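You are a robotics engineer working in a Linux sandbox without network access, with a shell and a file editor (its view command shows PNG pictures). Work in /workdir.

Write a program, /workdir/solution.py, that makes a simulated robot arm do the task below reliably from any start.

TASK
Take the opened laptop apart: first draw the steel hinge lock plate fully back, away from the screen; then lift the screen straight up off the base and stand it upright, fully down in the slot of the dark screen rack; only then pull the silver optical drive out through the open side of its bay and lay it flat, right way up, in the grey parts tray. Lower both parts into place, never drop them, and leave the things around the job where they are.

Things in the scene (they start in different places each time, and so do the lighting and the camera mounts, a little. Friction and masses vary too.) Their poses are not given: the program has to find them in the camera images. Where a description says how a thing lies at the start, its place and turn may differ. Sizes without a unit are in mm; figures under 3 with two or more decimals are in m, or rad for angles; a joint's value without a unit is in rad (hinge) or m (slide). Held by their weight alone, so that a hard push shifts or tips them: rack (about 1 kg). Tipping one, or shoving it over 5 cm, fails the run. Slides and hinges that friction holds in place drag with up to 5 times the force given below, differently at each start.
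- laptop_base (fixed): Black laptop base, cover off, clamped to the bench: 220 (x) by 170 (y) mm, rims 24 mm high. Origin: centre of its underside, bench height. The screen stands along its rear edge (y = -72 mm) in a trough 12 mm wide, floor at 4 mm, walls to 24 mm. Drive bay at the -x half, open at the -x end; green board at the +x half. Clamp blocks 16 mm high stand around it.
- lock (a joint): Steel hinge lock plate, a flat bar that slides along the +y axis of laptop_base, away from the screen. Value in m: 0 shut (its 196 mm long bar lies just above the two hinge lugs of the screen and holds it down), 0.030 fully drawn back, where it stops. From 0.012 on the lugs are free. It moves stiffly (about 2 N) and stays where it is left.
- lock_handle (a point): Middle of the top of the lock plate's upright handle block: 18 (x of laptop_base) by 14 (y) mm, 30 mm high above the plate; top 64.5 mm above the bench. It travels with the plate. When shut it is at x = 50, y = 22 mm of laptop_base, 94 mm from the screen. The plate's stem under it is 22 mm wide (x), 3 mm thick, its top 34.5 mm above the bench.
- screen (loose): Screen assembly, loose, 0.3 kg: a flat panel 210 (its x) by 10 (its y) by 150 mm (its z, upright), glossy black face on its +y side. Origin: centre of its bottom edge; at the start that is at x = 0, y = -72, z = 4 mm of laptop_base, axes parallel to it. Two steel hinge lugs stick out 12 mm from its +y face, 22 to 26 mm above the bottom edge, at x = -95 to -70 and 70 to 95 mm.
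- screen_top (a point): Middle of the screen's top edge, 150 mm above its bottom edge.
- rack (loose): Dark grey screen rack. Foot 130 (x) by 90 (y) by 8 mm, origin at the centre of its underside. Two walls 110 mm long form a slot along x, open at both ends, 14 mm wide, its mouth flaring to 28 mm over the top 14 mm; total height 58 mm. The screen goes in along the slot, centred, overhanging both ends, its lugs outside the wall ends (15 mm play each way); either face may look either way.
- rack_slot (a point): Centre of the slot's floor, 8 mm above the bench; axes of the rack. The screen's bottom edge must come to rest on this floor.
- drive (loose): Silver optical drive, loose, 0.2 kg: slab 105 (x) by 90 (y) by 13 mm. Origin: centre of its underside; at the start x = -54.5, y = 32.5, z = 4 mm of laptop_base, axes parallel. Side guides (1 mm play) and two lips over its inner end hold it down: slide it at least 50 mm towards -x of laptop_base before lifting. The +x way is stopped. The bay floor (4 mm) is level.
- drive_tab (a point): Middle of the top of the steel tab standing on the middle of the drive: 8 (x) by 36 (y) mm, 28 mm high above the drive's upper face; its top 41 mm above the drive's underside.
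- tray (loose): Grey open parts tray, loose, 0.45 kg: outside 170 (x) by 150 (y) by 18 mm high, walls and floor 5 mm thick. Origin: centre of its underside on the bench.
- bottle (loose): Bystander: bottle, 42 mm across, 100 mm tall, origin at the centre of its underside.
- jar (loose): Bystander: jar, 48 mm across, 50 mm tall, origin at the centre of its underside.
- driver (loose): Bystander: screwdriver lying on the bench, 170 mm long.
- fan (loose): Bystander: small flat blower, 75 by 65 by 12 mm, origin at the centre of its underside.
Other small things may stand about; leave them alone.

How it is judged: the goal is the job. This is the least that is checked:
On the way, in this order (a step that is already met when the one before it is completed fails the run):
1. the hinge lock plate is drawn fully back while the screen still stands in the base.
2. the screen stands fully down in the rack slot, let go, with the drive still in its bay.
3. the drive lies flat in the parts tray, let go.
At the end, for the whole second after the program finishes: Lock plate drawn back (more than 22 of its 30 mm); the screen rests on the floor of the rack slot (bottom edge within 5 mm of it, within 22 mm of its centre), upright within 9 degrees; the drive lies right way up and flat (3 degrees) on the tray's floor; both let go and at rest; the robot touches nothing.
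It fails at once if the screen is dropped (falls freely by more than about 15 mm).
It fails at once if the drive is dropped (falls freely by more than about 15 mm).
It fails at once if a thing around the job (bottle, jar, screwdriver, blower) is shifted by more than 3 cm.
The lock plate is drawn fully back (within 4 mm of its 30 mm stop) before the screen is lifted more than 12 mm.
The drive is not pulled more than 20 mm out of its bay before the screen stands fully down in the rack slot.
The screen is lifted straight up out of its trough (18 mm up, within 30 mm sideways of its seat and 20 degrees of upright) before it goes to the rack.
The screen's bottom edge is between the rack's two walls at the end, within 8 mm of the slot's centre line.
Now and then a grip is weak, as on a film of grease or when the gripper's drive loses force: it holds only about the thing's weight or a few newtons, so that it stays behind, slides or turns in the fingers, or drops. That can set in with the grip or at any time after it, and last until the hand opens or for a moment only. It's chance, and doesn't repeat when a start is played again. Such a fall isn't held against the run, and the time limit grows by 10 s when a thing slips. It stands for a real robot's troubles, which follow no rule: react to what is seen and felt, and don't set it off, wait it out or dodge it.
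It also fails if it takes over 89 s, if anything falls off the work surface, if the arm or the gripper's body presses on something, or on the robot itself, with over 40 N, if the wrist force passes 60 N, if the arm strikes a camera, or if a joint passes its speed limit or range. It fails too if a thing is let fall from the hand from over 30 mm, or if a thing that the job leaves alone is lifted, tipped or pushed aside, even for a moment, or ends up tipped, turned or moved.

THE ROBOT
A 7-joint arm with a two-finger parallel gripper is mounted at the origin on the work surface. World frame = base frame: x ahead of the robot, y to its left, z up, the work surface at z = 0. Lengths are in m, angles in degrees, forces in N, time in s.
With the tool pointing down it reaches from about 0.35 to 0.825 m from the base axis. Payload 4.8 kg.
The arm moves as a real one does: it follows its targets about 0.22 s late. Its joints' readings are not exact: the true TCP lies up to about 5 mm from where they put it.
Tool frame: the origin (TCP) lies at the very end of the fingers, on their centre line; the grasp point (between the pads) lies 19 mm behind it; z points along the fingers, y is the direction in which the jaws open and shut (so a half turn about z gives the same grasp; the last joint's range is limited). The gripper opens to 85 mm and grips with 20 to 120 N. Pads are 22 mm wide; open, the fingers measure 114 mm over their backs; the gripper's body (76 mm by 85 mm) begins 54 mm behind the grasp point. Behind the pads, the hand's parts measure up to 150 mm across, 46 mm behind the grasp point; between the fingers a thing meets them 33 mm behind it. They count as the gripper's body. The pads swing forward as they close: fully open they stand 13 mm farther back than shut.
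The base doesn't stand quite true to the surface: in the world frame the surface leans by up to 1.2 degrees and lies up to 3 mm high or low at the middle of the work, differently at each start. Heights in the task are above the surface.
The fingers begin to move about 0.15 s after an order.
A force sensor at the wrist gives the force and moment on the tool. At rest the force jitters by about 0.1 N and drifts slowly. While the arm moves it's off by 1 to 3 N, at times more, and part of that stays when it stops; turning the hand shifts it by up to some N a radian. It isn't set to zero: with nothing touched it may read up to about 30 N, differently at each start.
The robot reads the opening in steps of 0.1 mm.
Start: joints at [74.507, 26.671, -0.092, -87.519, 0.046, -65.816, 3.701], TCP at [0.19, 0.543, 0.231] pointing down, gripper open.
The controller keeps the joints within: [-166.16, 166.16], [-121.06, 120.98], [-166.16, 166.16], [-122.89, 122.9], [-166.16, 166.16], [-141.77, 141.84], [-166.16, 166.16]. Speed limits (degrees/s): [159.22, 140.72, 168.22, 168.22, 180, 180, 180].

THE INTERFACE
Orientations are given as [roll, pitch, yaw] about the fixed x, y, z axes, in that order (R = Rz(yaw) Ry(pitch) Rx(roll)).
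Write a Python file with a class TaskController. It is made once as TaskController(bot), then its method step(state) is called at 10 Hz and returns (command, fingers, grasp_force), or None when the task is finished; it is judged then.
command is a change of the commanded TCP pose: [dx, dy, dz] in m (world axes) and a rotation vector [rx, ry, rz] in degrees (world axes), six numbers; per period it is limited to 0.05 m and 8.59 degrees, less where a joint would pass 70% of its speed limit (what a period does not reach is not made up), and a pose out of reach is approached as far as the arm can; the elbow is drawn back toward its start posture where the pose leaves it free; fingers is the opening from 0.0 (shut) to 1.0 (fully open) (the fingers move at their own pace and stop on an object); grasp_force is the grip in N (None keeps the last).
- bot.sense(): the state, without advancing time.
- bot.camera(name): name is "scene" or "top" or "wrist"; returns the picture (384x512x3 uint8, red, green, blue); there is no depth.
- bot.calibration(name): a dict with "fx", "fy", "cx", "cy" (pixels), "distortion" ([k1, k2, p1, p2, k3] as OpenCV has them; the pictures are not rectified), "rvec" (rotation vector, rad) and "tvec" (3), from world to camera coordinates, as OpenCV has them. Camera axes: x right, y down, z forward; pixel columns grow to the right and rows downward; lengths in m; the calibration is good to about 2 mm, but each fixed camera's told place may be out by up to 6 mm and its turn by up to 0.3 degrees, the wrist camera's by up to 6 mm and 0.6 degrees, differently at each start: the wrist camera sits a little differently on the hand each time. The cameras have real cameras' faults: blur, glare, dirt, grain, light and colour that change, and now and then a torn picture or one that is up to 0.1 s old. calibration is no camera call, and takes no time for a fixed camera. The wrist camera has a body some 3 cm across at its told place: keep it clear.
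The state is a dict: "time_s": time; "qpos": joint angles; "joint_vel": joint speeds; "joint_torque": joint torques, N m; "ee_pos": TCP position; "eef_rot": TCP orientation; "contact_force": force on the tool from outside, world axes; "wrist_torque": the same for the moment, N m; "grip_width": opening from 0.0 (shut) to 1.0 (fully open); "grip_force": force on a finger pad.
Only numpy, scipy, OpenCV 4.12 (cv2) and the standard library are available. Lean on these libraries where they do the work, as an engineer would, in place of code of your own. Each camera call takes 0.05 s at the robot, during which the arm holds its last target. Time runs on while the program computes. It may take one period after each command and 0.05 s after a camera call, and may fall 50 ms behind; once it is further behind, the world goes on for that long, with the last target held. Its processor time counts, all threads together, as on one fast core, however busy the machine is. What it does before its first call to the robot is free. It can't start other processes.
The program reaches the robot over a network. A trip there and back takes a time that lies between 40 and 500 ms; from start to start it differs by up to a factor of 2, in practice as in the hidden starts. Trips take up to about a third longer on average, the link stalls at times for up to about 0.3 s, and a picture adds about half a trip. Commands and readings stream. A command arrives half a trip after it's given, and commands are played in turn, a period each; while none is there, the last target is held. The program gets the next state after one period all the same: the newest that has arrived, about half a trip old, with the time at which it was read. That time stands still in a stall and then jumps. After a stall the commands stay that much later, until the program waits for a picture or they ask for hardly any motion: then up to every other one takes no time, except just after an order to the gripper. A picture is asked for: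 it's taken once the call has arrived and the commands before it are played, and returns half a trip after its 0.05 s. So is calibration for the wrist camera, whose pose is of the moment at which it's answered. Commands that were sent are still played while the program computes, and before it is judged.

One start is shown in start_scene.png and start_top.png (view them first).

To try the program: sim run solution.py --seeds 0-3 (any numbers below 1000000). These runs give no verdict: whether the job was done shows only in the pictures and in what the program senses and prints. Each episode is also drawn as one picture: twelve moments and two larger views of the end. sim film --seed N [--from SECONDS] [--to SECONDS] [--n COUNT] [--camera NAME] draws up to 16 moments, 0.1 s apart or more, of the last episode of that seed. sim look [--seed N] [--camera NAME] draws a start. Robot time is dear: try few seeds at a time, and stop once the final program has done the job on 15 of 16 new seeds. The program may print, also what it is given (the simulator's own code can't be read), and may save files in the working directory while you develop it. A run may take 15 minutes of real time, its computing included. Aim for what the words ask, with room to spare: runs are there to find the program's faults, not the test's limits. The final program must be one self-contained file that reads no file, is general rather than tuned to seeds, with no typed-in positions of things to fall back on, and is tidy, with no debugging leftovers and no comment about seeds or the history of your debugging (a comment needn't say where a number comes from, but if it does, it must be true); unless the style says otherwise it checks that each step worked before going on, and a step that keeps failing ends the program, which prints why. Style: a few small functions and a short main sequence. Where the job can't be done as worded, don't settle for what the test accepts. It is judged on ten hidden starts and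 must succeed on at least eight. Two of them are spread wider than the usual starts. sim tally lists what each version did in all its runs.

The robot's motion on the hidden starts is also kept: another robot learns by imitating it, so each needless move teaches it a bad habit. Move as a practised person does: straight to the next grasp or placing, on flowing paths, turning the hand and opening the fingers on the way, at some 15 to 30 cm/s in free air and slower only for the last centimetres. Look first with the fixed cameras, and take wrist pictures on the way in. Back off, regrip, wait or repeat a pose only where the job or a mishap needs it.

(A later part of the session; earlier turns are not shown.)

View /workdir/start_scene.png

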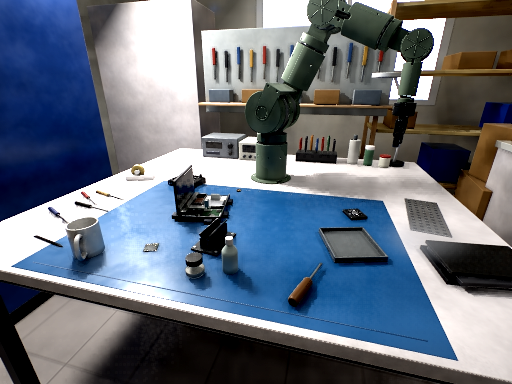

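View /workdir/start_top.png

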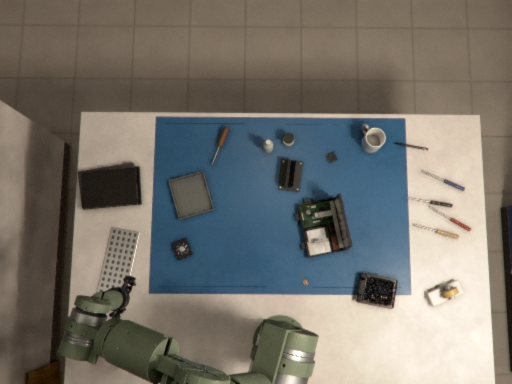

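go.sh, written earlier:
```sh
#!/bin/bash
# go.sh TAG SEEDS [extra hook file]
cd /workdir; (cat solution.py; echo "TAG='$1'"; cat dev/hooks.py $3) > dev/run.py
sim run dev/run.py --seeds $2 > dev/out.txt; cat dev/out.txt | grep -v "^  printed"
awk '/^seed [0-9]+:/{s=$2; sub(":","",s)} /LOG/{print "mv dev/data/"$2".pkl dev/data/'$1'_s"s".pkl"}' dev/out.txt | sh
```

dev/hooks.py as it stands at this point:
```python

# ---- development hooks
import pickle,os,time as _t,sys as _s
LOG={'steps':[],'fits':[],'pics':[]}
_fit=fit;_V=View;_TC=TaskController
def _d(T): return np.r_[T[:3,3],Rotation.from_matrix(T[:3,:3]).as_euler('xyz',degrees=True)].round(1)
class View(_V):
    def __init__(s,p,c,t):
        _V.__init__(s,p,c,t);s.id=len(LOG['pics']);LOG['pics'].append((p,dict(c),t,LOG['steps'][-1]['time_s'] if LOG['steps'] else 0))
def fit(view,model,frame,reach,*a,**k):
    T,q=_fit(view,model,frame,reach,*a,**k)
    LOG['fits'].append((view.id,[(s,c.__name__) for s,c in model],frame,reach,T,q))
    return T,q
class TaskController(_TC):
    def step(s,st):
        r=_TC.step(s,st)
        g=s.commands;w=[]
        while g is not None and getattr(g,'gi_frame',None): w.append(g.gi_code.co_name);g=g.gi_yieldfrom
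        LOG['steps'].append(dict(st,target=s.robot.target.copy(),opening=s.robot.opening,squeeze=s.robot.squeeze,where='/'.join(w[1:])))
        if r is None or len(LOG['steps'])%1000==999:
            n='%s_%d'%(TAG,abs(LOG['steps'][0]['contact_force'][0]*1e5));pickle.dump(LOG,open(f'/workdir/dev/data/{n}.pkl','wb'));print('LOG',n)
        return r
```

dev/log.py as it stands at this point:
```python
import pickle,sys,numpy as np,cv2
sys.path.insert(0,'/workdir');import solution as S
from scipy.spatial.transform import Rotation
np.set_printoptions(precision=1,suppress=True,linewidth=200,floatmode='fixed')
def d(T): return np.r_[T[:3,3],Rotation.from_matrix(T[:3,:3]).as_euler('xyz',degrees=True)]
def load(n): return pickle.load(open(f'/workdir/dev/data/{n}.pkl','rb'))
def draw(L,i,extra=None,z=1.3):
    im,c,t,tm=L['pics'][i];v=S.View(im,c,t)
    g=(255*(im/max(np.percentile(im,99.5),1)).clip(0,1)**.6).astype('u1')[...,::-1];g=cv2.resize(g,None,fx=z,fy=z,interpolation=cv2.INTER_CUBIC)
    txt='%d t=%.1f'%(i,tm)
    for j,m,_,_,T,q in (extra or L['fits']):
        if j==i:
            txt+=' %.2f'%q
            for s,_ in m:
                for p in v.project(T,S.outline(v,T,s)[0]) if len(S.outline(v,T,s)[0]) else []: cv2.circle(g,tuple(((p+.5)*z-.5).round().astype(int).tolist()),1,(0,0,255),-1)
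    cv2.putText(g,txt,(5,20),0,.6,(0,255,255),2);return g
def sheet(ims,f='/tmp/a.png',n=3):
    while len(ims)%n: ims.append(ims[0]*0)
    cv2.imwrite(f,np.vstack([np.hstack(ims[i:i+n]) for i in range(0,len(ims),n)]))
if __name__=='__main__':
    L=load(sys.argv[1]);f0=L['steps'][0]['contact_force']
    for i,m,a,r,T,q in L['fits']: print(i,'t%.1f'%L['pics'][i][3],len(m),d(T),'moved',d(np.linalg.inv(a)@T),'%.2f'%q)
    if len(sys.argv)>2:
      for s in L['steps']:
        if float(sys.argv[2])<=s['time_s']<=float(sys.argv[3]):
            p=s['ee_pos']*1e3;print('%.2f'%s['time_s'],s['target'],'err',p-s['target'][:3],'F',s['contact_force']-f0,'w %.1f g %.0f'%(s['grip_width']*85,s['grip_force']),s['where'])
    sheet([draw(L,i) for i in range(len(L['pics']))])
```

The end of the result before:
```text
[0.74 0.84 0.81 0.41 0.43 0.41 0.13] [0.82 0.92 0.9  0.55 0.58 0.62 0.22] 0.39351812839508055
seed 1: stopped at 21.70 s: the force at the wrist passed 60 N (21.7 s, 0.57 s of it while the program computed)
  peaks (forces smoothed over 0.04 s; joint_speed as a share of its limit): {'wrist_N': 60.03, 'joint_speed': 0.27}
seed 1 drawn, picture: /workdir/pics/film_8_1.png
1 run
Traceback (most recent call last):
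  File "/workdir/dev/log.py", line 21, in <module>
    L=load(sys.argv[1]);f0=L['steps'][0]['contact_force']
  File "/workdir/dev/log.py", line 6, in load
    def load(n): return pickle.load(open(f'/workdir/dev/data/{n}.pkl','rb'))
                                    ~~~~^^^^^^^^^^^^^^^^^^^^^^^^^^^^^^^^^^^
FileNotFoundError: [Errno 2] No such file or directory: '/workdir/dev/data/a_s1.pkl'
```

```bash
cd /workdir; cat > dev/hooks.py <<'E'

# ---- development hooks
import pickle
_fit=fit;_V=View;_TC=TaskController;_G={'f':None,'n':0,'t':0}
def _w(k,v): pickle.dump((k,v),_G['f']);_G['f'].flush()
class View(_V):
    def __init__(s,p,c,t):
        _V.__init__(s,p,c,t);s.id=_G['n'];_G['n']+=1;_w('pics',(p,dict(c),t,_G['t']))
def fit(view,model,frame,reach,*a,**k):
    T,q=_fit(view,model,frame,reach,*a,**k)
    _w('fits',(view.id,[(s,c.__name__) for s,c in model],frame,reach,T,q))
    return T,q
class TaskController(_TC):
    def __init__(s,bot):
        n='%s_%d'%(TAG,abs(bot.sense()['contact_force'][0]*1e5));print('LOG',n);_G.update(f=open(f'/workdir/dev/data/{n}.pkl','wb'),n=0,t=0)
        _TC.__init__(s,bot)
    def step(s,st):
        _G['t']=st['time_s']
        r=_TC.step(s,st)
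        g=s.commands;w=[]
        while g is not None and getattr(g,'gi_frame',None): w.append(g.gi_code.co_name);g=g.gi_yieldfrom
        _w('steps',dict(st,target=s.robot.target.copy(),opening=s.robot.opening,squeeze=s.robot.squeeze,where='/'.join(w[1:])))
        return r
E
python3 - <<'E'
s=open('/workdir/dev/log.py').read()
s=s.replace("def load(n): return pickle.load(open(f'/workdir/dev/data/{n}.pkl','rb'))","""def load(n):
    L={'steps':[],'fits':[],'pics':[]};f=open(f'/workdir/dev/data/{n}.pkl','rb')
    while True:
        try:k,v=pickle.load(f)
        except EOFError:return L
        L[k].append(v)""")
open('/workdir/dev/log.py','w').write(s)
E
dev/go.sh a 1 && python3 dev/log.py a_s1 4 60
```

View /tmp/a.png

```text
seed 1: stopped at 21.39 s: the force at the wrist passed 60 N (21.39 s, 0.61 s of it while the program computed)
  peaks (forces smoothed over 0.04 s; joint_speed as a share of its limit): {'wrist_N': 60.37, 'joint_speed': 0.27}
    LOG a_179727
seed 1 drawn, picture: /workdir/pics/film_9_1.png
1 run
0 t0.0 5 [ 568.5 -110.9    0.0    0.0    0.0    2.4] moved [0.5 1.1 0.0 0.0 0.0 2.4] 0.52
0 t0.0 1 [627.3 141.1   0.0   0.0   0.0  -0.8] moved [ 3.3 -2.9  0.0  0.0  0.0 -0.8] 0.62
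0 t0.0 1 [474.2 382.1   0.0   0.0   0.0   5.2] moved [ 1.8 -2.3  0.0  0.0  0.0 -4.8] 0.56
1 t0.0 4 [-4.4 -3.5 -2.5  0.0  0.0  0.0] moved [-4.4 -3.5 -2.5  0.0  0.0  0.0] 0.52
2 t4.1 5 [ 573.5 -121.1   -5.7    0.0    0.0    3.7] moved [  4.6 -10.4  -5.7   0.0   0.0   1.3] 0.36
3 t9.9 5 [ 572.8 -117.9   -1.1    0.0    0.0    3.4] moved [-0.5  3.2  4.6  0.0  0.0 -0.3] 0.39
4 t14.5 5 [627.6 136.5  -8.4   0.0   0.0  -0.6] moved [ 0.4 -4.6 -8.4  0.0  0.0  0.2] 0.54
6 t19.2 5 [ 574.5 -119.7   -3.5    0.0    0.0    3.0] moved [ 1.7 -1.8 -2.4  0.0  0.0 -0.4] 0.51
4.04 [602.1 -77.5 150.0   2.4] err [-3.2  1.9  0.2] F [-0.2  0.7 -0.2] w 40.0 g 0 wrist_view
4.14 [602.7 -78.0 147.8   2.4] err [-2.1  2.5  2.2] F [ 0.1  0.6 -0.1] w 40.0 g 0 glide
4.53 [605.0 -80.0 139.0   2.6] err [-1.4  3.3 12.5] F [-0.1  0.2 -0.2] w 40.0 g 0 glide
4.62 [609.5 -84.0 121.5   2.9] err [-5.6  6.9 30.6] F [-0.2  0.1  0.1] w 40.0 g 0 glide
4.73 [615.0 -88.9  98.9   3.3] err [-10.8  11.6  52.8] F [-0.3  0.4 -0.0] w 40.0 g 0 glide
4.83 [619.3 -92.6  77.5   3.6] err [-11.7  14.5  72.3] F [-0.1  0.8  0.5] w 40.0 g 0 glide
4.92 [621.4 -94.5  60.8   3.7] err [-9.9 13.6 79.5] F [-0.7  0.4  0.3] w 40.0 g 0 glide
5.03 [621.9 -94.9  48.9   3.7] err [-6.8  9.4 70.0] F [-0.8 -0.4  1.5] w 40.0 g 0 glide
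5.12 [621.9 -94.9  41.5   3.7] err [-5.2  5.6 54.0] F [ 0.5 -0.6  0.3] w 40.0 g 0 glide
5.22 [621.9 -94.9  38.1   3.7] err [-4.5  2.5 33.6] F [ 0.2  1.2 -0.7] w 40.0 g 0 glide
5.33 [621.9 -94.9  37.3   3.7] err [-4.1  0.9 16.4] F [-0.9 -0.3 -0.8] w 40.0 g 0 glide
5.42 [621.9 -94.9  37.3   3.7] err [-2.8  0.5  8.5] F [-0.4 -0.2 -1.3] w 40.0 g 0 close
5.53 [621.9 -94.9  37.3   3.7] err [-0.6  0.6  5.4] F [0.2 0.4 0.2] w 40.0 g 0 close
5.62 [621.9 -94.9  37.3   3.7] err [0.6 0.6 4.3] F [-0.8  0.4 -0.1] w 40.0 g 0 close
5.73 [621.9 -94.9  37.3   3.7] err [1.0 0.6 3.2] F [-0.5  0.5  0.0] w 28.0 g 0 close
5.83 [621.9 -94.9  37.3   3.7] err [ 1.0 -0.1  2.4] F [ 0.8  1.4 12.2] w 13.5 g 25 close
5.93 [621.7 -92.4  37.3   3.7] err [ 1.3 -2.6  2.0] F [-4.2  3.9 33.2] w 13.5 g 29 glide
6.03 [621.4 -87.4  37.3   3.7] err [ 1.7 -7.6  1.7] F [-6.7  5.8 49.7] w 13.5 g 31 glide
6.13 [621.1 -82.4  37.3   3.7] err [  2.0 -12.6   1.5] F [-8.0  4.0 58.1] w 13.5 g 32 glide
6.23 [620.8 -77.4  37.3   3.7] err [  2.3 -17.5   1.6] F [-6.6 -5.6 49.8] w 13.5 g 31 glide
6.33 [620.5 -73.0  37.3   3.7] err [  2.5 -21.4   1.6] F [-2.3 -5.6 47.9] w 13.5 g 30 glide
6.43 [620.3 -71.0  37.3   3.7] err [  2.5 -21.2   1.7] F [ 0.4 -5.5 45.1] w 13.5 g 29 glide
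6.53 [620.3 -70.0  37.3   3.7] err [  2.3 -18.4   1.7] F [ 0.8 -6.3 45.3] w 13.5 g 29 creep
6.63 [620.2 -69.0  37.3   3.7] err [  2.2 -14.2   1.7] F [ 0.8 -5.9 44.9] w 13.5 g 29 creep
6.72 [620.1 -68.0  37.3   3.7] err [  2.1 -11.9   1.7] F [ 0.4 -6.2 44.1] w 13.5 g 29 creep
6.83 [620.1 -67.0  37.3   3.7] err [  2.0 -10.7   1.7] F [ 0.6 -5.4 43.8] w 13.5 g 29 creep
6.93 [620.0 -66.0  37.3   3.7] err [  2.0 -10.4   1.7] F [ 0.6 -5.5 45.0] w 13.5 g 29 creep
7.03 [619.9 -65.0  37.3   3.7] err [  2.0 -10.4   1.7] F [ 0.9 -5.8 45.7] w 13.5 g 29 creep
7.12 [619.9 -64.0  37.3   3.7] err [  2.0 -10.4   1.7] F [ 0.5 -5.7 45.8] w 13.5 g 29 creep
7.23 [619.8 -63.0  37.3   3.7] err [  2.1 -10.3   1.7] F [ 0.7 -6.1 45.2] w 13.5 g 29 creep
7.33 [619.7 -62.0  37.3   3.7] err [  2.1 -10.3   1.7] F [ 0.4 -5.9 45.7] w 13.5 g 29 creep
7.43 [619.7 -61.0  37.3   3.7] err [  2.1 -10.3   1.7] F [ 0.5 -5.8 45.7] w 13.5 g 29 creep
7.53 [619.6 -60.0  37.3   3.7] err [  2.1 -10.4   1.7] F [ 0.2 -5.9 45.7] w 13.5 g 29 creep
7.62 [619.6 -59.0  37.3   3.7] err [  2.1 -10.4   1.7] F [ 0.5 -5.7 45.5] w 13.5 g 29 creep
7.73 [619.5 -58.0  37.3   3.7] err [  2.1 -10.3   1.7] F [ 0.9 -5.9 46.2] w 13.5 g 29 creep
7.83 [619.5 -58.0  37.3   3.7] err [  2.1 -10.0   1.8] F [  2.1 -11.0  42.4] w 13.5 g 29 release
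7.92 [619.5 -58.0  37.3   3.7] err [  2.0 -10.0   1.8] F [  3.1 -16.5  40.3] w 13.5 g 29 release
8.03 [619.5 -58.0  37.3   3.7] err [ 2.0 -9.9  1.8] F [  4.5 -21.6  38.0] w 13.5 g 28 release
8.12 [619.4 -58.4  39.6   3.7] err [ 0.9 -7.1 -1.7] F [ 0.4 -0.3  0.4] w 23.1 g 0 glide
8.22 [618.9 -60.3  48.7   3.7] err [ -0.1  -1.8 -12.3] F [-0.4  0.6 -0.3] w 37.9 g 0 glide
8.33 [617.8 -64.0  66.9   3.7] err [  0.8   4.0 -30.8] F [-0.3 -0.1 -0.1] w 40.0 g 0 glide
8.43 [615.8 -70.3  91.4   3.7] err [  3.5  11.2 -54.5] F [-0.4  0.2 -0.4] w 40.0 g 0 glide
8.53 [612.1 -79.5 116.9   3.7] err [  6.4  21.0 -75.1] F [-0.8  0.4 -1.0] w 40.0 g 0 glide
8.63 [606.6 -91.9 140.7   3.7] err [  8.6  33.4 -87.8] F [-0.2  1.0 -0.9] w 40.0 g 0 glide
8.72 [ 600.1 -107.6  161.2    3.7] err [ 11.6  46.0 -91.7] F [-0.2  0.4 -1.5] w 40.0 g 0 glide
8.83 [ 593.5 -127.1  175.6    3.7] err [ 15.7  57.9 -80.2] F [ 0.6 -0.3 -0.4] w 40.0 g 0 glide
8.93 [ 587.5 -149.6  182.6    3.7] err [ 19.5  70.7 -61.6] F [-1.2  0.9 -1.5] w 40.0 g 0 glide
9.03 [ 582.8 -171.0  184.3    3.7] err [ 20.2  79.5 -40.0] F [-0.2  0.3 -0.4] w 40.0 g 0 glide
9.13 [ 579.8 -185.4  184.3    3.7] err [ 18.1  78.1 -20.9] F [-0.5  0.9  1.1] w 40.0 g 0 glide
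9.22 [ 578.5 -191.6  184.3    3.7] err [14.8 66.8 -8.6] F [1.2 0.6 0.9] w 40.0 g 0 glide
9.32 [ 578.2 -193.0  184.3    3.7] err [10.0 47.7 -1.4] F [-0.6  0.0  0.6] w 40.0 g 0 glide
9.43 [ 578.2 -193.0  184.3    3.7] err [ 5.0 27.9  1.1] F [-0.4  0.2  0.5] w 40.0 g 0 wrist_view
9.53 [ 578.2 -193.0  184.3    3.7] err [ 2.6 13.8  3.1] F [-1.1 -0.1 -0.1] w 40.0 g 0 wrist_view
9.63 [ 578.2 -193.0  184.3    3.7] err [1.6 6.0 3.3] F [-0.7 -0.2  0.2] w 40.0 g 0 wrist_view
9.73 [ 578.2 -193.0  184.3    3.7] err [0.5 2.4 1.8] F [-0.0  0.1  0.3] w 40.0 g 0 wrist_view
9.83 [ 578.2 -193.0  184.3    3.7] err [-0.4  1.0  0.4] F [-0.3  0.1 -0.0] w 40.0 g 0 wrist_view
9.93 [ 578.2 -192.9  183.2    3.7] err [-0.9 -0.2  1.3] F [-0.4  0.1 -0.1] w 40.0 g 0 glide
10.28 [ 578.1 -192.7  178.9    3.7] err [0.1 0.1 5.2] F [ 0.1 -0.1 -0.0] w 40.0 g 0 glide
10.38 [ 578.0 -192.3  170.2    3.7] err [ 0.3 -0.3 13.8] F [0.1 0.1 0.0] w 40.0 g 0 glide
10.47 [ 577.8 -191.8  158.3    3.6] err [ 0.6 -0.8 25.7] F [0.1 0.1 0.1] w 40.0 g 0 glide
10.57 [ 577.6 -191.3  145.3    3.6] err [ 1.5 -1.3 38.6] F [-0.6  0.5 -0.5] w 40.0 g 0 glide
10.68 [ 577.4 -190.7  132.7    3.5] err [ 5.6 -2.7 49.1] F [-0.2 -0.3  0.8] w 40.0 g 0 glide
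10.78 [ 577.2 -190.3  122.0    3.4] err [ 4.7 -2.9 50.3] F [-0.9  1.1  0.9] w 40.0 g 0 glide
10.88 [ 577.1 -190.0  114.8    3.4] err [ 2.1 -2.4 43.0] F [-0.6  0.2  0.4] w 40.0 g 0 glide
10.97 [ 577.0 -189.8  111.6    3.4] err [ 0.3 -2.1 32.2] F [-0.1  0.6  1.2] w 40.0 g 0 glide
11.07 [ 577.0 -189.8  110.9    3.4] err [-0.8 -1.8 19.5] F [-1.2  0.3  0.2] w 40.0 g 0 glide
11.18 [ 577.0 -189.8  110.9    3.4] err [-1.4 -1.4  9.0] F [-0.6  0.1  0.1] w 40.0 g 0 close
11.27 [ 577.0 -189.8  110.9    3.4] err [-1.4 -1.1  4.0] F [-0.0  0.1 -0.5] w 40.0 g 0 close
11.38 [ 577.0 -189.8  110.9    3.4] err [-0.7 -0.9  2.0] F [ 0.3  0.4 -0.0] w 40.0 g 0 close
11.47 [ 577.0 -189.8  110.9    3.4] err [-0.0 -0.6  1.6] F [ 0.1 -0.1 -0.2] w 29.2 g 0 close
11.57 [ 577.0 -189.8  110.9    3.4] err [ 0.2 -0.6  1.4] F [-0.1 -0.1 -0.1] w 14.3 g 0 close
11.68 [ 577.0 -189.8  110.9    3.4] err [ 0.3 -1.1  1.4] F [ 0.0 -4.9  1.8] w 9.9 g 19 close
11.78 [ 577.0 -189.8  111.3    3.4] err [ 0.3 -1.0  1.0] F [-2.5 -5.9 10.3] w 9.9 g 21 glide
11.87 [ 577.0 -189.8  113.0    3.4] err [ 0.5 -0.8 -0.7] F [-4.1 -6.9 16.3] w 9.9 g 25 glide
11.97 [ 577.0 -189.8  116.3    3.4] err [ 0.6 -0.8 -4.1] F [-3.5 -7.1 15.1] w 9.9 g 24 glide
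12.07 [ 577.0 -189.8  120.9    3.4] err [ 0.7 -0.5 -8.8] F [ 0.0 -6.5  1.2] w 9.9 g 25 glide
12.18 [ 577.0 -189.8  125.9    3.4] err [  1.0   0.0 -13.8] F [-1.6 -8.2  1.6] w 9.9 g 30 glide
12.27 [ 577.0 -189.8  132.8    3.4] err [  1.1   0.4 -20.8] F [-1.5 -6.1  0.1] w 10.2 g 21 glide
12.38 [ 577.0 -189.8  145.5    3.4] err [  0.1   1.4 -32.3] F [ 0.6 -6.3 -1.9] w 10.5 g 20 glide
12.47 [ 577.0 -189.8  165.8    3.4] err [ -1.8   2.1 -49.5] F [ 0.5 -5.8 -4.0] w 10.8 g 20 glide
12.57 [ 577.1 -189.6  191.8    3.4] err [ -4.0   2.6 -71.2] F [ 0.8 -7.1 -3.6] w 10.8 g 26 glide
12.68 [ 577.6 -186.8  216.8    3.4] err [ -6.3   0.5 -87.6] F [-0.0 -7.7 -3.5] w 10.8 g 29 glide
12.77 [ 579.3 -177.0  234.3    3.2] err [ -8.2  -8.3 -92.5] F [-1.1  9.5 -4.2] w 9.8 g 28 glide
12.88 [ 582.7 -158.2  242.3    2.9] err [-10.7 -25.2 -78.9] F [ 0.9  0.8 -3.8] w 9.7 g 20 glide
12.97 [ 587.3 -132.8  243.3    2.5] err [-13.7 -49.6 -57.8] F [-0.2  0.3 -2.0] w 9.7 g 20 glide
13.07 [ 592.2 -105.2  242.0    2.1] err [-16.4 -74.6 -31.7] F [-0.5 -0.3 -2.2] w 9.7 g 20 glide
13.18 [597.1 -77.7 240.7   1.7] err [-18.5 -91.3 -14.2] F [-0.7  0.5 -1.0] w 9.7 g 20 glide
13.28 [602.1 -50.2 239.4   1.3] err [-18.9 -99.5  -4.5] F [ 0.9  0.4 -2.2] w 9.7 g 20 glide
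13.38 [607.0 -22.6 238.1   0.9] err [ -18.7 -102.4   -0.6] F [-0.2  1.0 -2.5] w 9.7 g 20 glide
13.47 [611.9   4.9 236.8   0.4] err [ -18.1 -103.3    0.9] F [-1.2 -1.0 -2.9] w 9.7 g 20 glide
13.57 [616.9  32.3 235.5   0.0] err [ -18.8 -105.7    2.0] F [-0.2 -0.5 -2.1] w 9.7 g 20 glide
13.68 [621.3  57.2 234.4  -0.4] err [ -19.5 -100.9    2.9] F [-0.3 -0.5 -3.4] w 9.7 g 20 glide
13.77 [624.5  75.1 233.5  -0.6] err [-18.9 -93.7   3.4] F [ 0.7 -0.4 -3.2] w 9.7 g 20 glide
13.87 [626.1  84.0 233.1  -0.8] err [-15.4 -75.3   3.1] F [ 0.6 -0.1 -3.4] w 9.7 g 20 glide
13.97 [626.5  86.1 233.0  -0.8] err [-10.8 -49.1   1.5] F [-0.2  1.0 -2.5] w 9.7 g 20 glide
14.07 [626.5  86.1 233.0  -0.8] err [ -7.2 -26.9  -0.4] F [ 0.3  0.9 -3.1] w 9.7 g 20 wrist_view
14.18 [626.5  86.1 233.0  -0.8] err [ -4.9 -11.4  -1.8] F [ 0.6  1.4 -2.0] w 9.7 g 20 wrist_view
14.28 [626.5  86.1 233.0  -0.8] err [-2.8 -4.0 -1.5] F [-0.6  0.7 -2.6] w 9.7 g 20 wrist_view
14.38 [626.5  86.1 233.0  -0.8] err [-1.0 -1.8 -0.4] F [-0.6  0.3 -2.9] w 9.7 g 20 wrist_view
14.47 [626.5  88.0 231.6  -0.8] err [-0.3 -3.0  1.9] F [-0.6  0.5 -3.4] w 9.7 g 20 glide
14.72 [626.7  95.4 225.9  -0.8] err [ 0.1 -9.1  8.4] F [-0.2  0.2 -2.9] w 9.7 g 20 glide
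14.82 [627.0 108.9 214.9  -0.7] err [ -0.2 -22.0  19.2] F [-0.0  0.0 -2.8] w 9.7 g 20 glide
14.93 [627.3 123.3 200.4  -0.6] err [ -0.9 -35.1  32.6] F [-0.5 -0.2 -2.8] w 9.7 g 20 glide
15.03 [627.5 132.7 185.7  -0.6] err [ -1.2 -39.8  44.8] F [-0.8 -1.7 -2.6] w 9.7 g 20 glide
15.12 [627.6 136.0 172.4  -0.6] err [  2.7 -33.2  52.6] F [-0.3 -0.4 -2.3] w 9.7 g 20 glide
15.22 [627.6 136.5 160.6  -0.6] err [  4.3 -22.6  54.5] F [-0.5  0.1 -3.3] w 9.7 g 20 glide
15.32 [627.6 136.5 150.3  -0.6] err [  1.9 -10.7  47.0] F [-0.2  0.4 -4.1] w 9.7 g 20 glide
15.43 [627.6 136.5 141.5  -0.6] err [-0.2 -3.7 39.3] F [-0.3 -0.4 -2.2] w 9.7 g 20 glide
15.53 [627.6 136.5 133.3  -0.6] err [-0.7 -0.1 34.0] F [-0.9  1.2 -3.1] w 9.7 g 20 glide
15.62 [627.6 136.5 125.7  -0.6] err [-0.4  1.4 31.2] F [-1.3 -4.8  1.0] w 9.7 g 23 glide
15.72 [627.6 136.5 119.4  -0.6] err [ 0.0  1.0 30.1] F [-0.4  0.3 -3.8] w 9.7 g 20 glide
15.82 [627.6 136.5 115.5  -0.6] err [ 0.4  0.4 27.5] F [-0.4  1.3 -3.3] w 9.7 g 20 glide
15.93 [627.6 136.5 113.9  -0.6] err [ 1.2  0.4 23.2] F [ 0.0  1.1 -2.5] w 9.7 g 20 glide
16.02 [627.6 136.5 113.6  -0.6] err [ 1.0  0.4 16.4] F [-0.6  1.5 -2.6] w 9.7 g 20 glide
16.12 [627.6 136.5 112.6  -0.6] err [ 0.4  0.2 10.2] F [-0.4  1.4 -3.6] w 9.7 g 20 creep
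16.23 [627.6 136.5 118.0  -0.6] err [0.3 0.0 0.0] F [-8.3  3.1 52.2] w 9.8 g 29 creep
16.32 [627.6 136.5 118.0  -0.6] err [ 0.9 -0.2 -0.9] F [-7.7  4.5 45.0] w 9.8 g 27 wrist_view
16.42 [627.6 136.5 118.0  -0.6] err [ 1.7 -0.1 -0.9] F [-6.4  1.8 36.1] w 9.8 g 26 release
16.73 [627.6 136.5 118.0  -0.6] err [ 1.9 -0.2 -0.9] F [-2.1  3.1 23.6] w 9.7 g 24 release
16.83 [627.6 136.5 118.0  -0.6] err [ 1.9 -0.2 -0.9] F [-1.4  3.2 21.9] w 9.7 g 24 release
16.93 [627.6 136.5 120.4  -0.6] err [ 1.7 -0.4 -3.4] F [-0.4  0.0 -0.3] w 21.7 g 0 glide
17.03 [627.6 136.5 129.7  -0.6] err [  1.7  -0.7 -12.7] F [0.2 0.3 0.2] w 36.6 g 0 glide
17.13 [627.6 136.5 148.3  -0.6] err [  0.4  -0.9 -31.3] F [-0.5  0.7 -0.0] w 40.0 g 0 glide
17.23 [626.7 134.7 171.2  -1.3] err [ -0.6   0.8 -54.2] F [-0.1  0.7 -1.0] w 40.0 g 0 glide
17.33 [623.2 127.6 188.2  -4.0] err [ -1.1   6.9 -68.5] F [-0.6 -0.5 -2.5] w 40.0 g 0 glide
17.43 [616.3 113.6 194.4  -9.3] err [  5.2  20.7 -62.3] F [-0.8 -0.2 -1.7] w 40.0 g 0 glide
17.53 [606.8  94.3 192.5 -16.7] err [ 17.1  40.7 -39.3] F [ 1.0  1.7 -0.3] w 40.0 g 0 glide
17.63 [596.4  73.4 188.0 -24.7] err [ 27.6  59.8 -13.8] F [-0.5  0.4  0.4] w 40.0 g 0 glide
17.73 [586.1  52.5 183.5 -32.7] err [36.5 72.8  6.4] F [0.4 2.0 0.6] w 40.0 g 0 glide
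17.82 [575.8  31.5 178.9 -40.7] err [43.6 81.6 19.1] F [1.2 1.7 0.8] w 40.0 g 0 glide
17.93 [565.4  10.6 174.4 -48.7] err [43.1 84.2 23.0] F [0.6 1.5 0.2] w 40.0 g 0 glide
18.03 [555.1 -10.4 169.9 -56.7] err [41.7 83.0 22.7] F [-0.1  1.8 -0.2] w 40.0 g 0 glide
18.12 [544.8 -31.3 165.3 -64.7] err [42.6 84.8 22.8] F [-0.4  0.6  0.4] w 40.0 g 0 glide
18.23 [534.6 -51.8 160.9 -72.5] err [41.8 82.6 22.3] F [-0.4  1.1  0.8] w 40.0 g 0 glide
18.32 [525.8 -69.6 157.1 -79.3] err [41.4 81.2 22.0] F [0.6 1.5 0.1] w 40.0 g 0 glide
18.43 [519.8 -81.8 154.4 -84.0] err [36.5 70.7 19.8] F [0.2 0.4 0.7] w 40.0 g 0 glide
18.53 [517.1 -87.4 153.2 -86.1] err [29.3 55.6 16.5] F [-1.6  0.1  1.8] w 40.0 g 0 glide
18.63 [516.4 -88.7 152.9 -86.6] err [20.7 37.7 13.2] F [-0.4 -0.1 -0.3] w 40.0 g 0 glide
18.73 [516.4 -88.7 152.9 -86.6] err [13.8 23.4 10.7] F [-0.2 -1.3  0.6] w 40.0 g 0 wrist_view
18.82 [516.4 -88.7 152.9 -86.6] err [ 8.5 12.8  8.5] F [-0.3  0.0  0.4] w 40.0 g 0 wrist_view
18.93 [516.4 -88.7 152.9 -86.6] err [5.6 6.5 6.3] F [ 0.1 -0.2  0.4] w 40.0 g 0 wrist_view
19.03 [516.4 -88.7 152.9 -86.6] err [2.5 2.5 3.9] F [-0.9  0.2  0.1] w 40.0 g 0 wrist_view
19.13 [516.4 -88.7 152.9 -86.6] err [0.9 2.6 1.3] F [-0.6  0.2 -0.4] w 40.0 g 0 wrist_view
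19.23 [516.5 -88.7 150.6 -86.6] err [0.4 2.3 2.6] F [ 0.1  0.3 -0.1] w 40.0 g 0 glide
19.57 [516.6 -88.9 141.3 -86.6] err [ 0.3  0.9 13.0] F [-0.1  0.4 -0.1] w 40.0 g 0 glide
19.67 [516.8 -89.2 122.6 -86.7] err [ 0.2  0.9 31.5] F [-0.7  0.4  0.0] w 40.0 g 0 glide
19.76 [517.0 -89.5  97.8 -86.8] err [ 0.4  1.2 55.3] F [-0.2  0.2  0.1] w 40.0 g 0 glide
19.87 [517.2 -89.9  73.7 -86.9] err [ 1.9  1.7 75.9] F [-0.1  0.3  0.4] w 40.0 g 0 glide
19.97 [517.3 -90.1  54.2 -86.9] err [ 3.3  1.4 85.2] F [-0.2  0.9  1.1] w 40.0 g 0 glide
20.07 [517.4 -90.1  39.5 -87.0] err [ 3.4  0.1 81.1] F [-1.6  0.1  1.0] w 40.0 g 0 glide
20.17 [517.4 -90.1  29.2 -87.0] err [ 2.4 -1.3 67.9] F [-0.4  0.9  0.9] w 40.0 g 0 glide
20.27 [517.4 -90.1  23.2 -87.0] err [ 0.8 -1.6 50.5] F [ 1.2  1.8 -0.6] w 40.0 g 0 glide
20.37 [517.4 -90.1  20.9 -87.0] err [-0.5 -1.6 33.2] F [-0.1  0.2  0.0] w 40.0 g 0 glide
20.47 [517.4 -90.1  20.5 -87.0] err [-1.1 -1.4 19.3] F [ 0.2  0.3 -1.4] w 40.0 g 0 glide
20.57 [517.4 -90.1  20.5 -87.0] err [-0.8 -0.7 10.0] F [-0.3  0.2 -0.5] w 40.0 g 0 close
20.66 [517.4 -90.1  20.5 -87.0] err [-0.2 -0.3  5.4] F [-0.5 -0.0 -0.3] w 40.0 g 0 close
20.76 [517.4 -90.1  20.5 -87.0] err [0.5 0.4 3.3] F [-0.7  0.2 -0.1] w 40.0 g 0 close
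20.86 [517.4 -90.1  20.5 -87.0] err [0.9 1.2 2.5] F [-0.4  0.2 -0.4] w 30.5 g 0 close
20.96 [517.4 -90.1  20.5 -87.0] err [0.8 1.8 1.7] F [-0.4  0.8 -0.4] w 15.6 g 0 close
21.07 [517.4 -90.1  20.5 -87.0] err [0.8 1.1 1.4] F [-2.9  5.7 36.0] w 7.6 g 28 close
21.17 [515.4 -90.2  20.5 -87.0] err [3.1 0.9 1.3] F [-6.1  7.4 57.7] w 7.6 g 30 glide
21.27 [509.4 -90.6  20.5 -87.0] err [9.2 1.1 1.0] F [-2.7  6.2 55.0] w 7.6 g 30 glide
```

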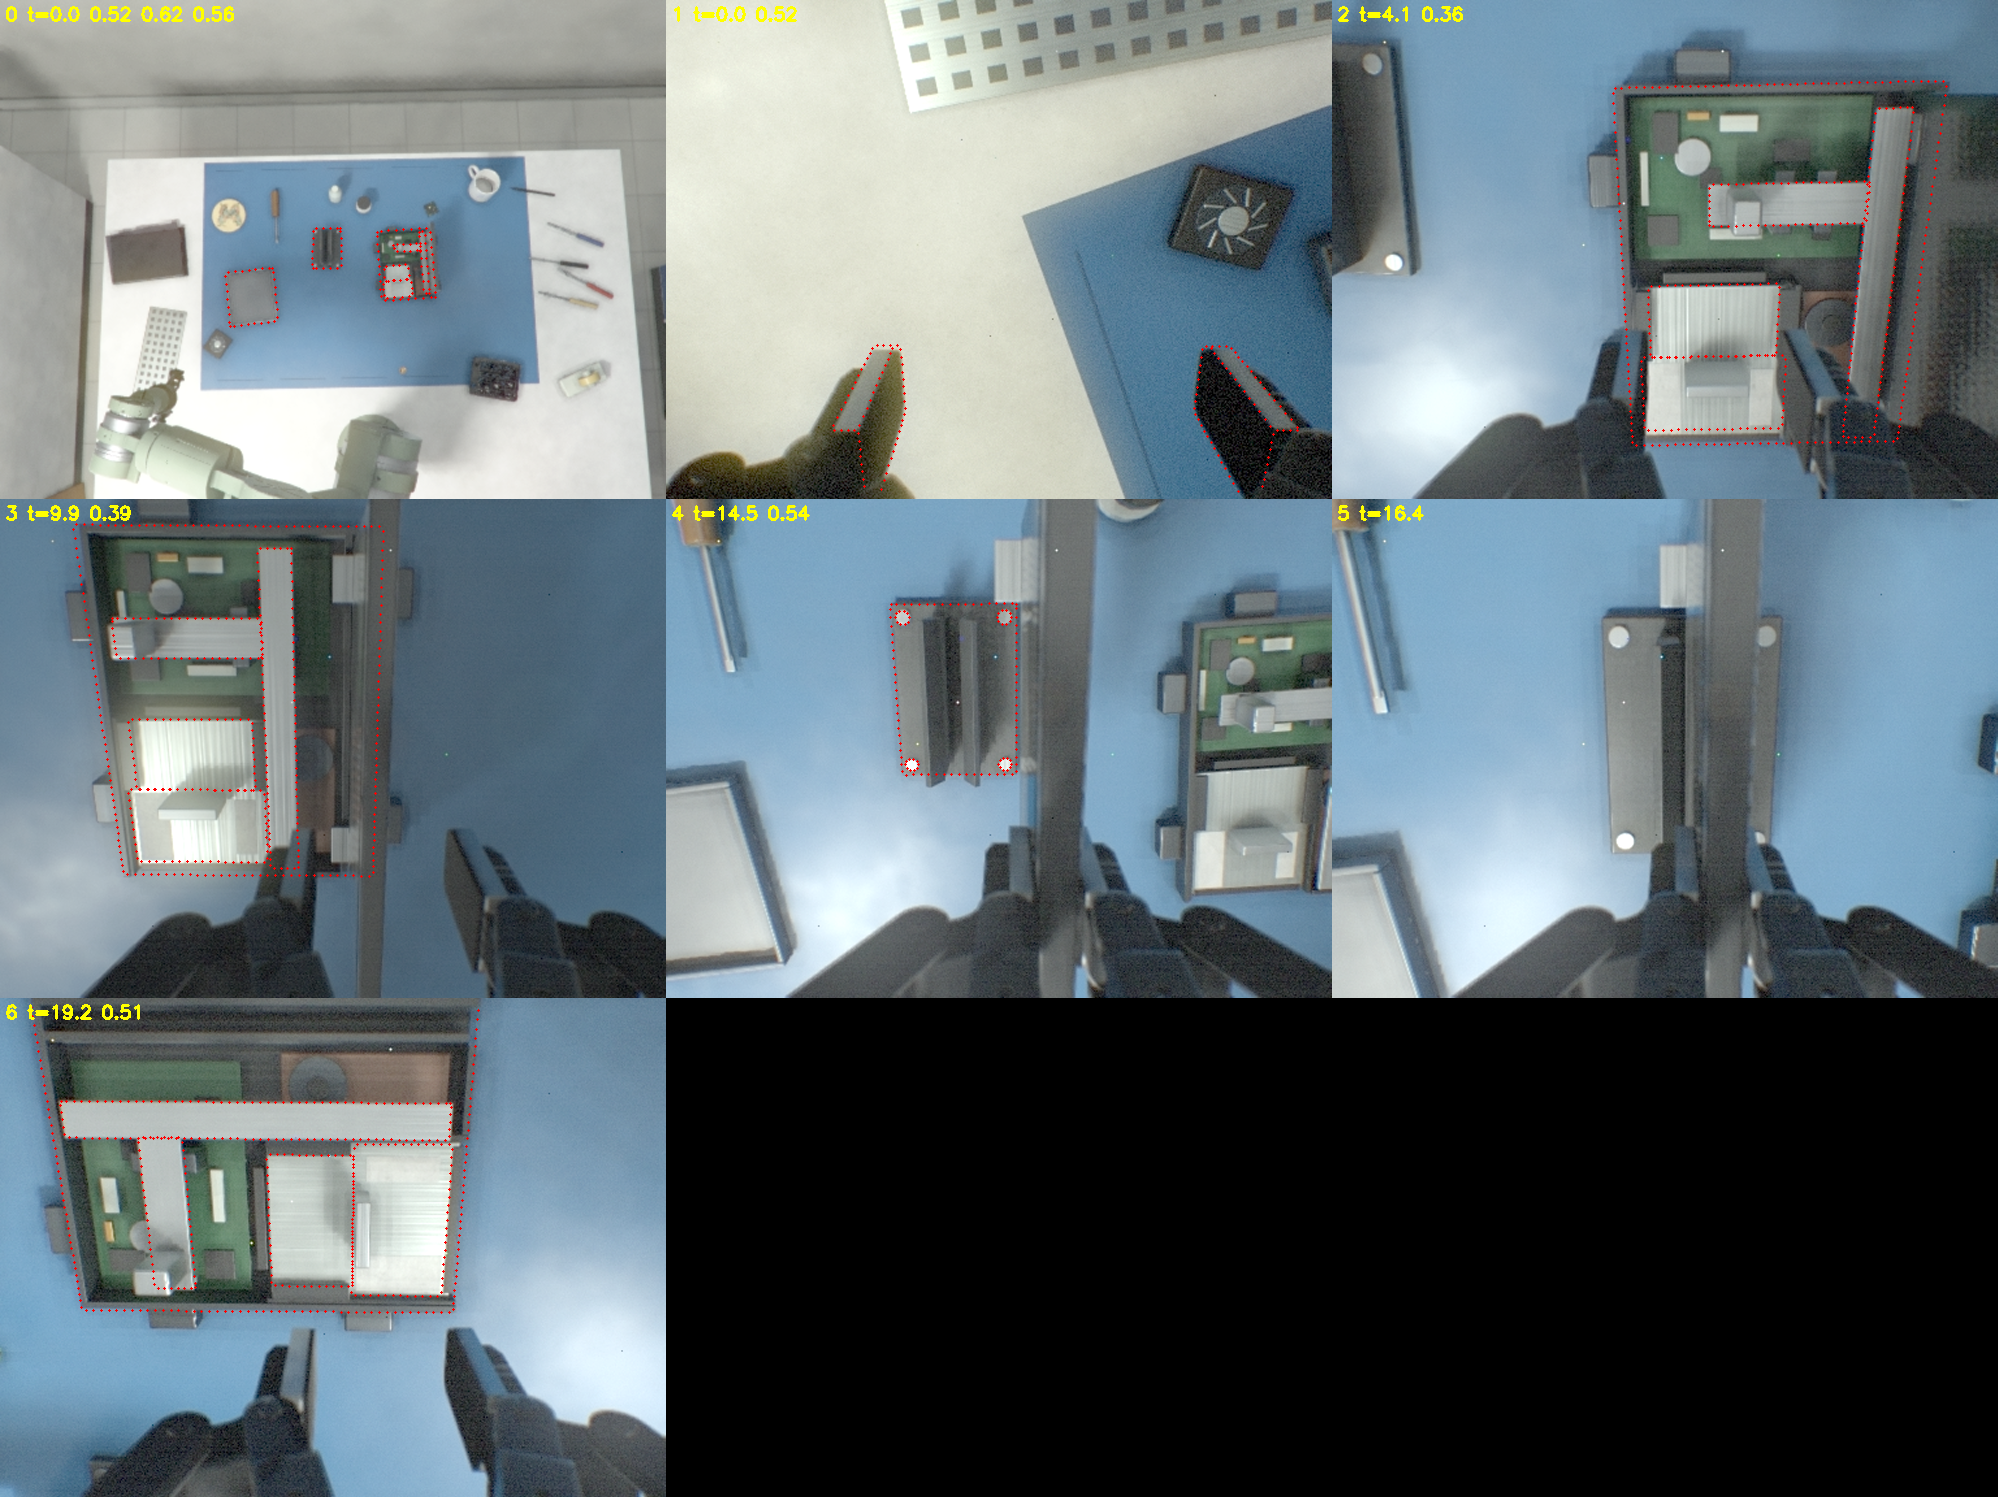

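```bash
cd /workdir; cat > dev/t1.py <<'E'
from log import *
L=load('a_s1');F=L['fits']
def V(i): return S.View(*L['pics'][i][:3])
mount=L['pics'][1][2]@F[3][4];ex=[]
for i in (4,5):
    v=V(i);tool=np.linalg.inv(v.to_camera)@mount;print(d(tool))
    T0=tool@S.pose((0,0,108),(180,0,0))
    T,q=S.fit(v,S.SCREEN[:1],T0,(0,2,15,0,5,0));print('screen',d(np.linalg.inv(T0)@T),q,d(T));ex.append((i,S.SCREEN,0,0,T,q))
    for m in (S.RACK,S.RACK[:1],S.RACK[1:]):
        T,q=S.fit(v,m,F[6][4],(6,6,14,0,0,2));print('rack',d(T),q)
    ex.append((i,S.RACK,0,0,T,q))
v=V(4);print(d(S.fit(v,S.BASE+S.moved(S.LOCK,0,30,0),F[5][4],(10,10,10,0,0,2))[0]))
ims=[cv2.resize(draw(L,i,ex,z=4)[:1100,800:1600],None,fx=1,fy=1) for i in (4,5)]
sheet(ims,n=2)
for s in L['steps']:
    if 5.6<s['time_s']<8.4: print('%.2f'%s['time_s'],s['qpos'].round(2).tolist(),s['eef_rot'].round(2).tolist(),(s['wrist_torque']-L['steps'][0]['wrist_torque']).round(2).tolist())
E
python3 dev/t1.py; sim film --seed 1 --from 5.5 --to 6.2 --n 4 --camera wrist
```

View /tmp/a.png

```text
[ 626.6   85.7  234.1 -180.0   -0.0   -0.8]
screen [-0.2 -0.3 -6.9  0.0  4.6 -0.0] 0.46161425 [626.5  85.4 119.2   0.0   4.5  -0.8]
rack [627.7 136.3  -8.1   0.0   0.0  -0.8] 0.54583377
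rack [627.7 136.3  -8.5   0.0   0.0  -1.2] 0.43339622
rack [628.1 136.2  -6.9   0.0   0.0  -0.6] 0.76930296
[629.5 136.4 117.1 179.9  -0.2  -0.5]
screen [-0.0 -0.3 -7.9  0.0  4.6 -0.0] 0.37507895 [629.9 135.8   1.2  -0.1   4.4  -0.6]
rack [629.4 139.2  -5.4   0.0   0.0  -0.4] 0.45504454
rack [629.5 139.2  -6.6   0.0   0.0  -0.2] 0.37749332
rack [629.1 139.2  -6.1   0.0   0.0  -0.3] 0.67485976
[ 573.0 -121.1   -3.6    0.0    0.0    3.7]
5.62 [-1.85, 46.75, -5.39, -84.49, 5.2, -48.93, -12.8] [179.98, -0.07, 3.84] [0.11, 0.04, -0.05]
5.73 [-2.03, 46.75, -5.09, -84.61, 4.93, -48.73, -12.58] [179.98, -0.13, 3.81] [0.11, 0.03, -0.04]
5.83 [-2.2, 46.75, -4.86, -84.71, 4.64, -48.61, -12.38] [179.92, -0.12, 3.78] [0.47, -0.22, -0.3]
5.93 [-2.35, 46.74, -4.63, -84.74, 4.44, -48.61, -12.18] [179.94, -0.09, 3.73] [0.69, 0.71, -0.34]
6.03 [-2.46, 46.73, -4.43, -84.76, 4.23, -48.61, -12.03] [179.94, -0.05, 3.73] [1.07, 1.16, -0.37]
6.13 [-2.58, 46.7, -4.21, -84.81, 3.98, -48.61, -11.83] [179.91, -0.01, 3.73] [0.73, 1.46, -0.38]
6.23 [-2.61, 46.61, -4.06, -84.94, 3.71, -48.53, -11.56] [179.82, -0.02, 3.7] [-0.99, 1.16, -0.34]
6.33 [-2.61, 46.51, -3.92, -85.14, 3.52, -48.35, -11.16] [179.76, -0.09, 3.52] [-0.91, 0.41, -0.2]
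6.43 [-2.53, 46.38, -3.76, -85.34, 3.37, -48.2, -10.69] [179.77, -0.15, 3.33] [-0.93, 0.05, -0.09]
6.53 [-2.26, 46.26, -3.62, -85.56, 3.24, -48.09, -10.22] [179.77, -0.16, 3.3] [-0.95, 0.0, -0.08]
6.63 [-1.9, 46.12, -3.45, -85.8, 3.09, -47.98, -9.68] [179.78, -0.16, 3.33] [-0.93, 0.0, -0.12]
6.72 [-1.68, 46.03, -3.32, -85.96, 2.97, -47.91, -9.33] [179.79, -0.16, 3.36] [-0.92, -0.02, -0.15]
6.83 [-1.58, 45.95, -3.17, -86.09, 2.83, -47.85, -9.04] [179.79, -0.16, 3.37] [-0.93, -0.04, -0.13]
6.93 [-1.55, 45.88, -3.01, -86.2, 2.67, -47.8, -8.78] [179.79, -0.17, 3.36] [-0.93, -0.04, -0.1]
7.03 [-1.54, 45.82, -2.88, -86.28, 2.53, -47.76, -8.59] [179.79, -0.17, 3.34] [-0.94, -0.03, -0.11]
7.12 [-1.54, 45.76, -2.74, -86.37, 2.39, -47.73, -8.39] [179.79, -0.17, 3.34] [-0.93, -0.04, -0.1]
7.23 [-1.53, 45.7, -2.59, -86.47, 2.25, -47.69, -8.19] [179.79, -0.17, 3.34] [-0.94, -0.05, -0.11]
7.33 [-1.52, 45.65, -2.46, -86.55, 2.12, -47.65, -8.0] [179.79, -0.17, 3.34] [-0.94, -0.05, -0.11]
7.43 [-1.51, 45.59, -2.33, -86.63, 2.0, -47.62, -7.82] [179.79, -0.17, 3.34] [-0.95, -0.05, -0.1]
7.53 [-1.5, 45.55, -2.22, -86.71, 1.89, -47.59, -7.65] [179.79, -0.17, 3.33] [-0.95, -0.05, -0.11]
7.62 [-1.48, 45.49, -2.1, -86.78, 1.77, -47.56, -7.48] [179.79, -0.17, 3.33] [-0.94, -0.05, -0.11]
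7.73 [-1.46, 45.44, -1.97, -86.87, 1.65, -47.52, -7.29] [179.79, -0.17, 3.33] [-0.96, -0.07, -0.1]
7.83 [-1.45, 45.4, -1.89, -86.94, 1.5, -47.48, -7.12] [179.73, -0.18, 3.34] [-1.82, -0.26, -0.09]
7.92 [-1.46, 45.37, -1.84, -87.01, 1.37, -47.43, -6.98] [179.68, -0.19, 3.31] [-2.81, -0.48, -0.06]
8.03 [-1.46, 45.33, -1.76, -87.08, 1.22, -47.38, -6.81] [179.62, -0.2, 3.29] [-3.72, -0.7, -0.06]
8.12 [-1.43, 45.33, -1.58, -87.23, 1.2, -47.37, -6.7] [179.75, -0.06, 3.35] [0.07, 0.02, -0.04]
8.22 [-1.38, 45.33, -1.33, -87.42, 1.2, -47.37, -6.6] [179.95, 0.11, 3.47] [0.11, 0.05, -0.03]
8.33 [-1.3, 45.33, -1.24, -87.46, 1.2, -47.37, -6.51] [-179.98, 0.14, 3.53] [0.1, 0.04, -0.05]
picture: /workdir/pics/part_0_1.png
```

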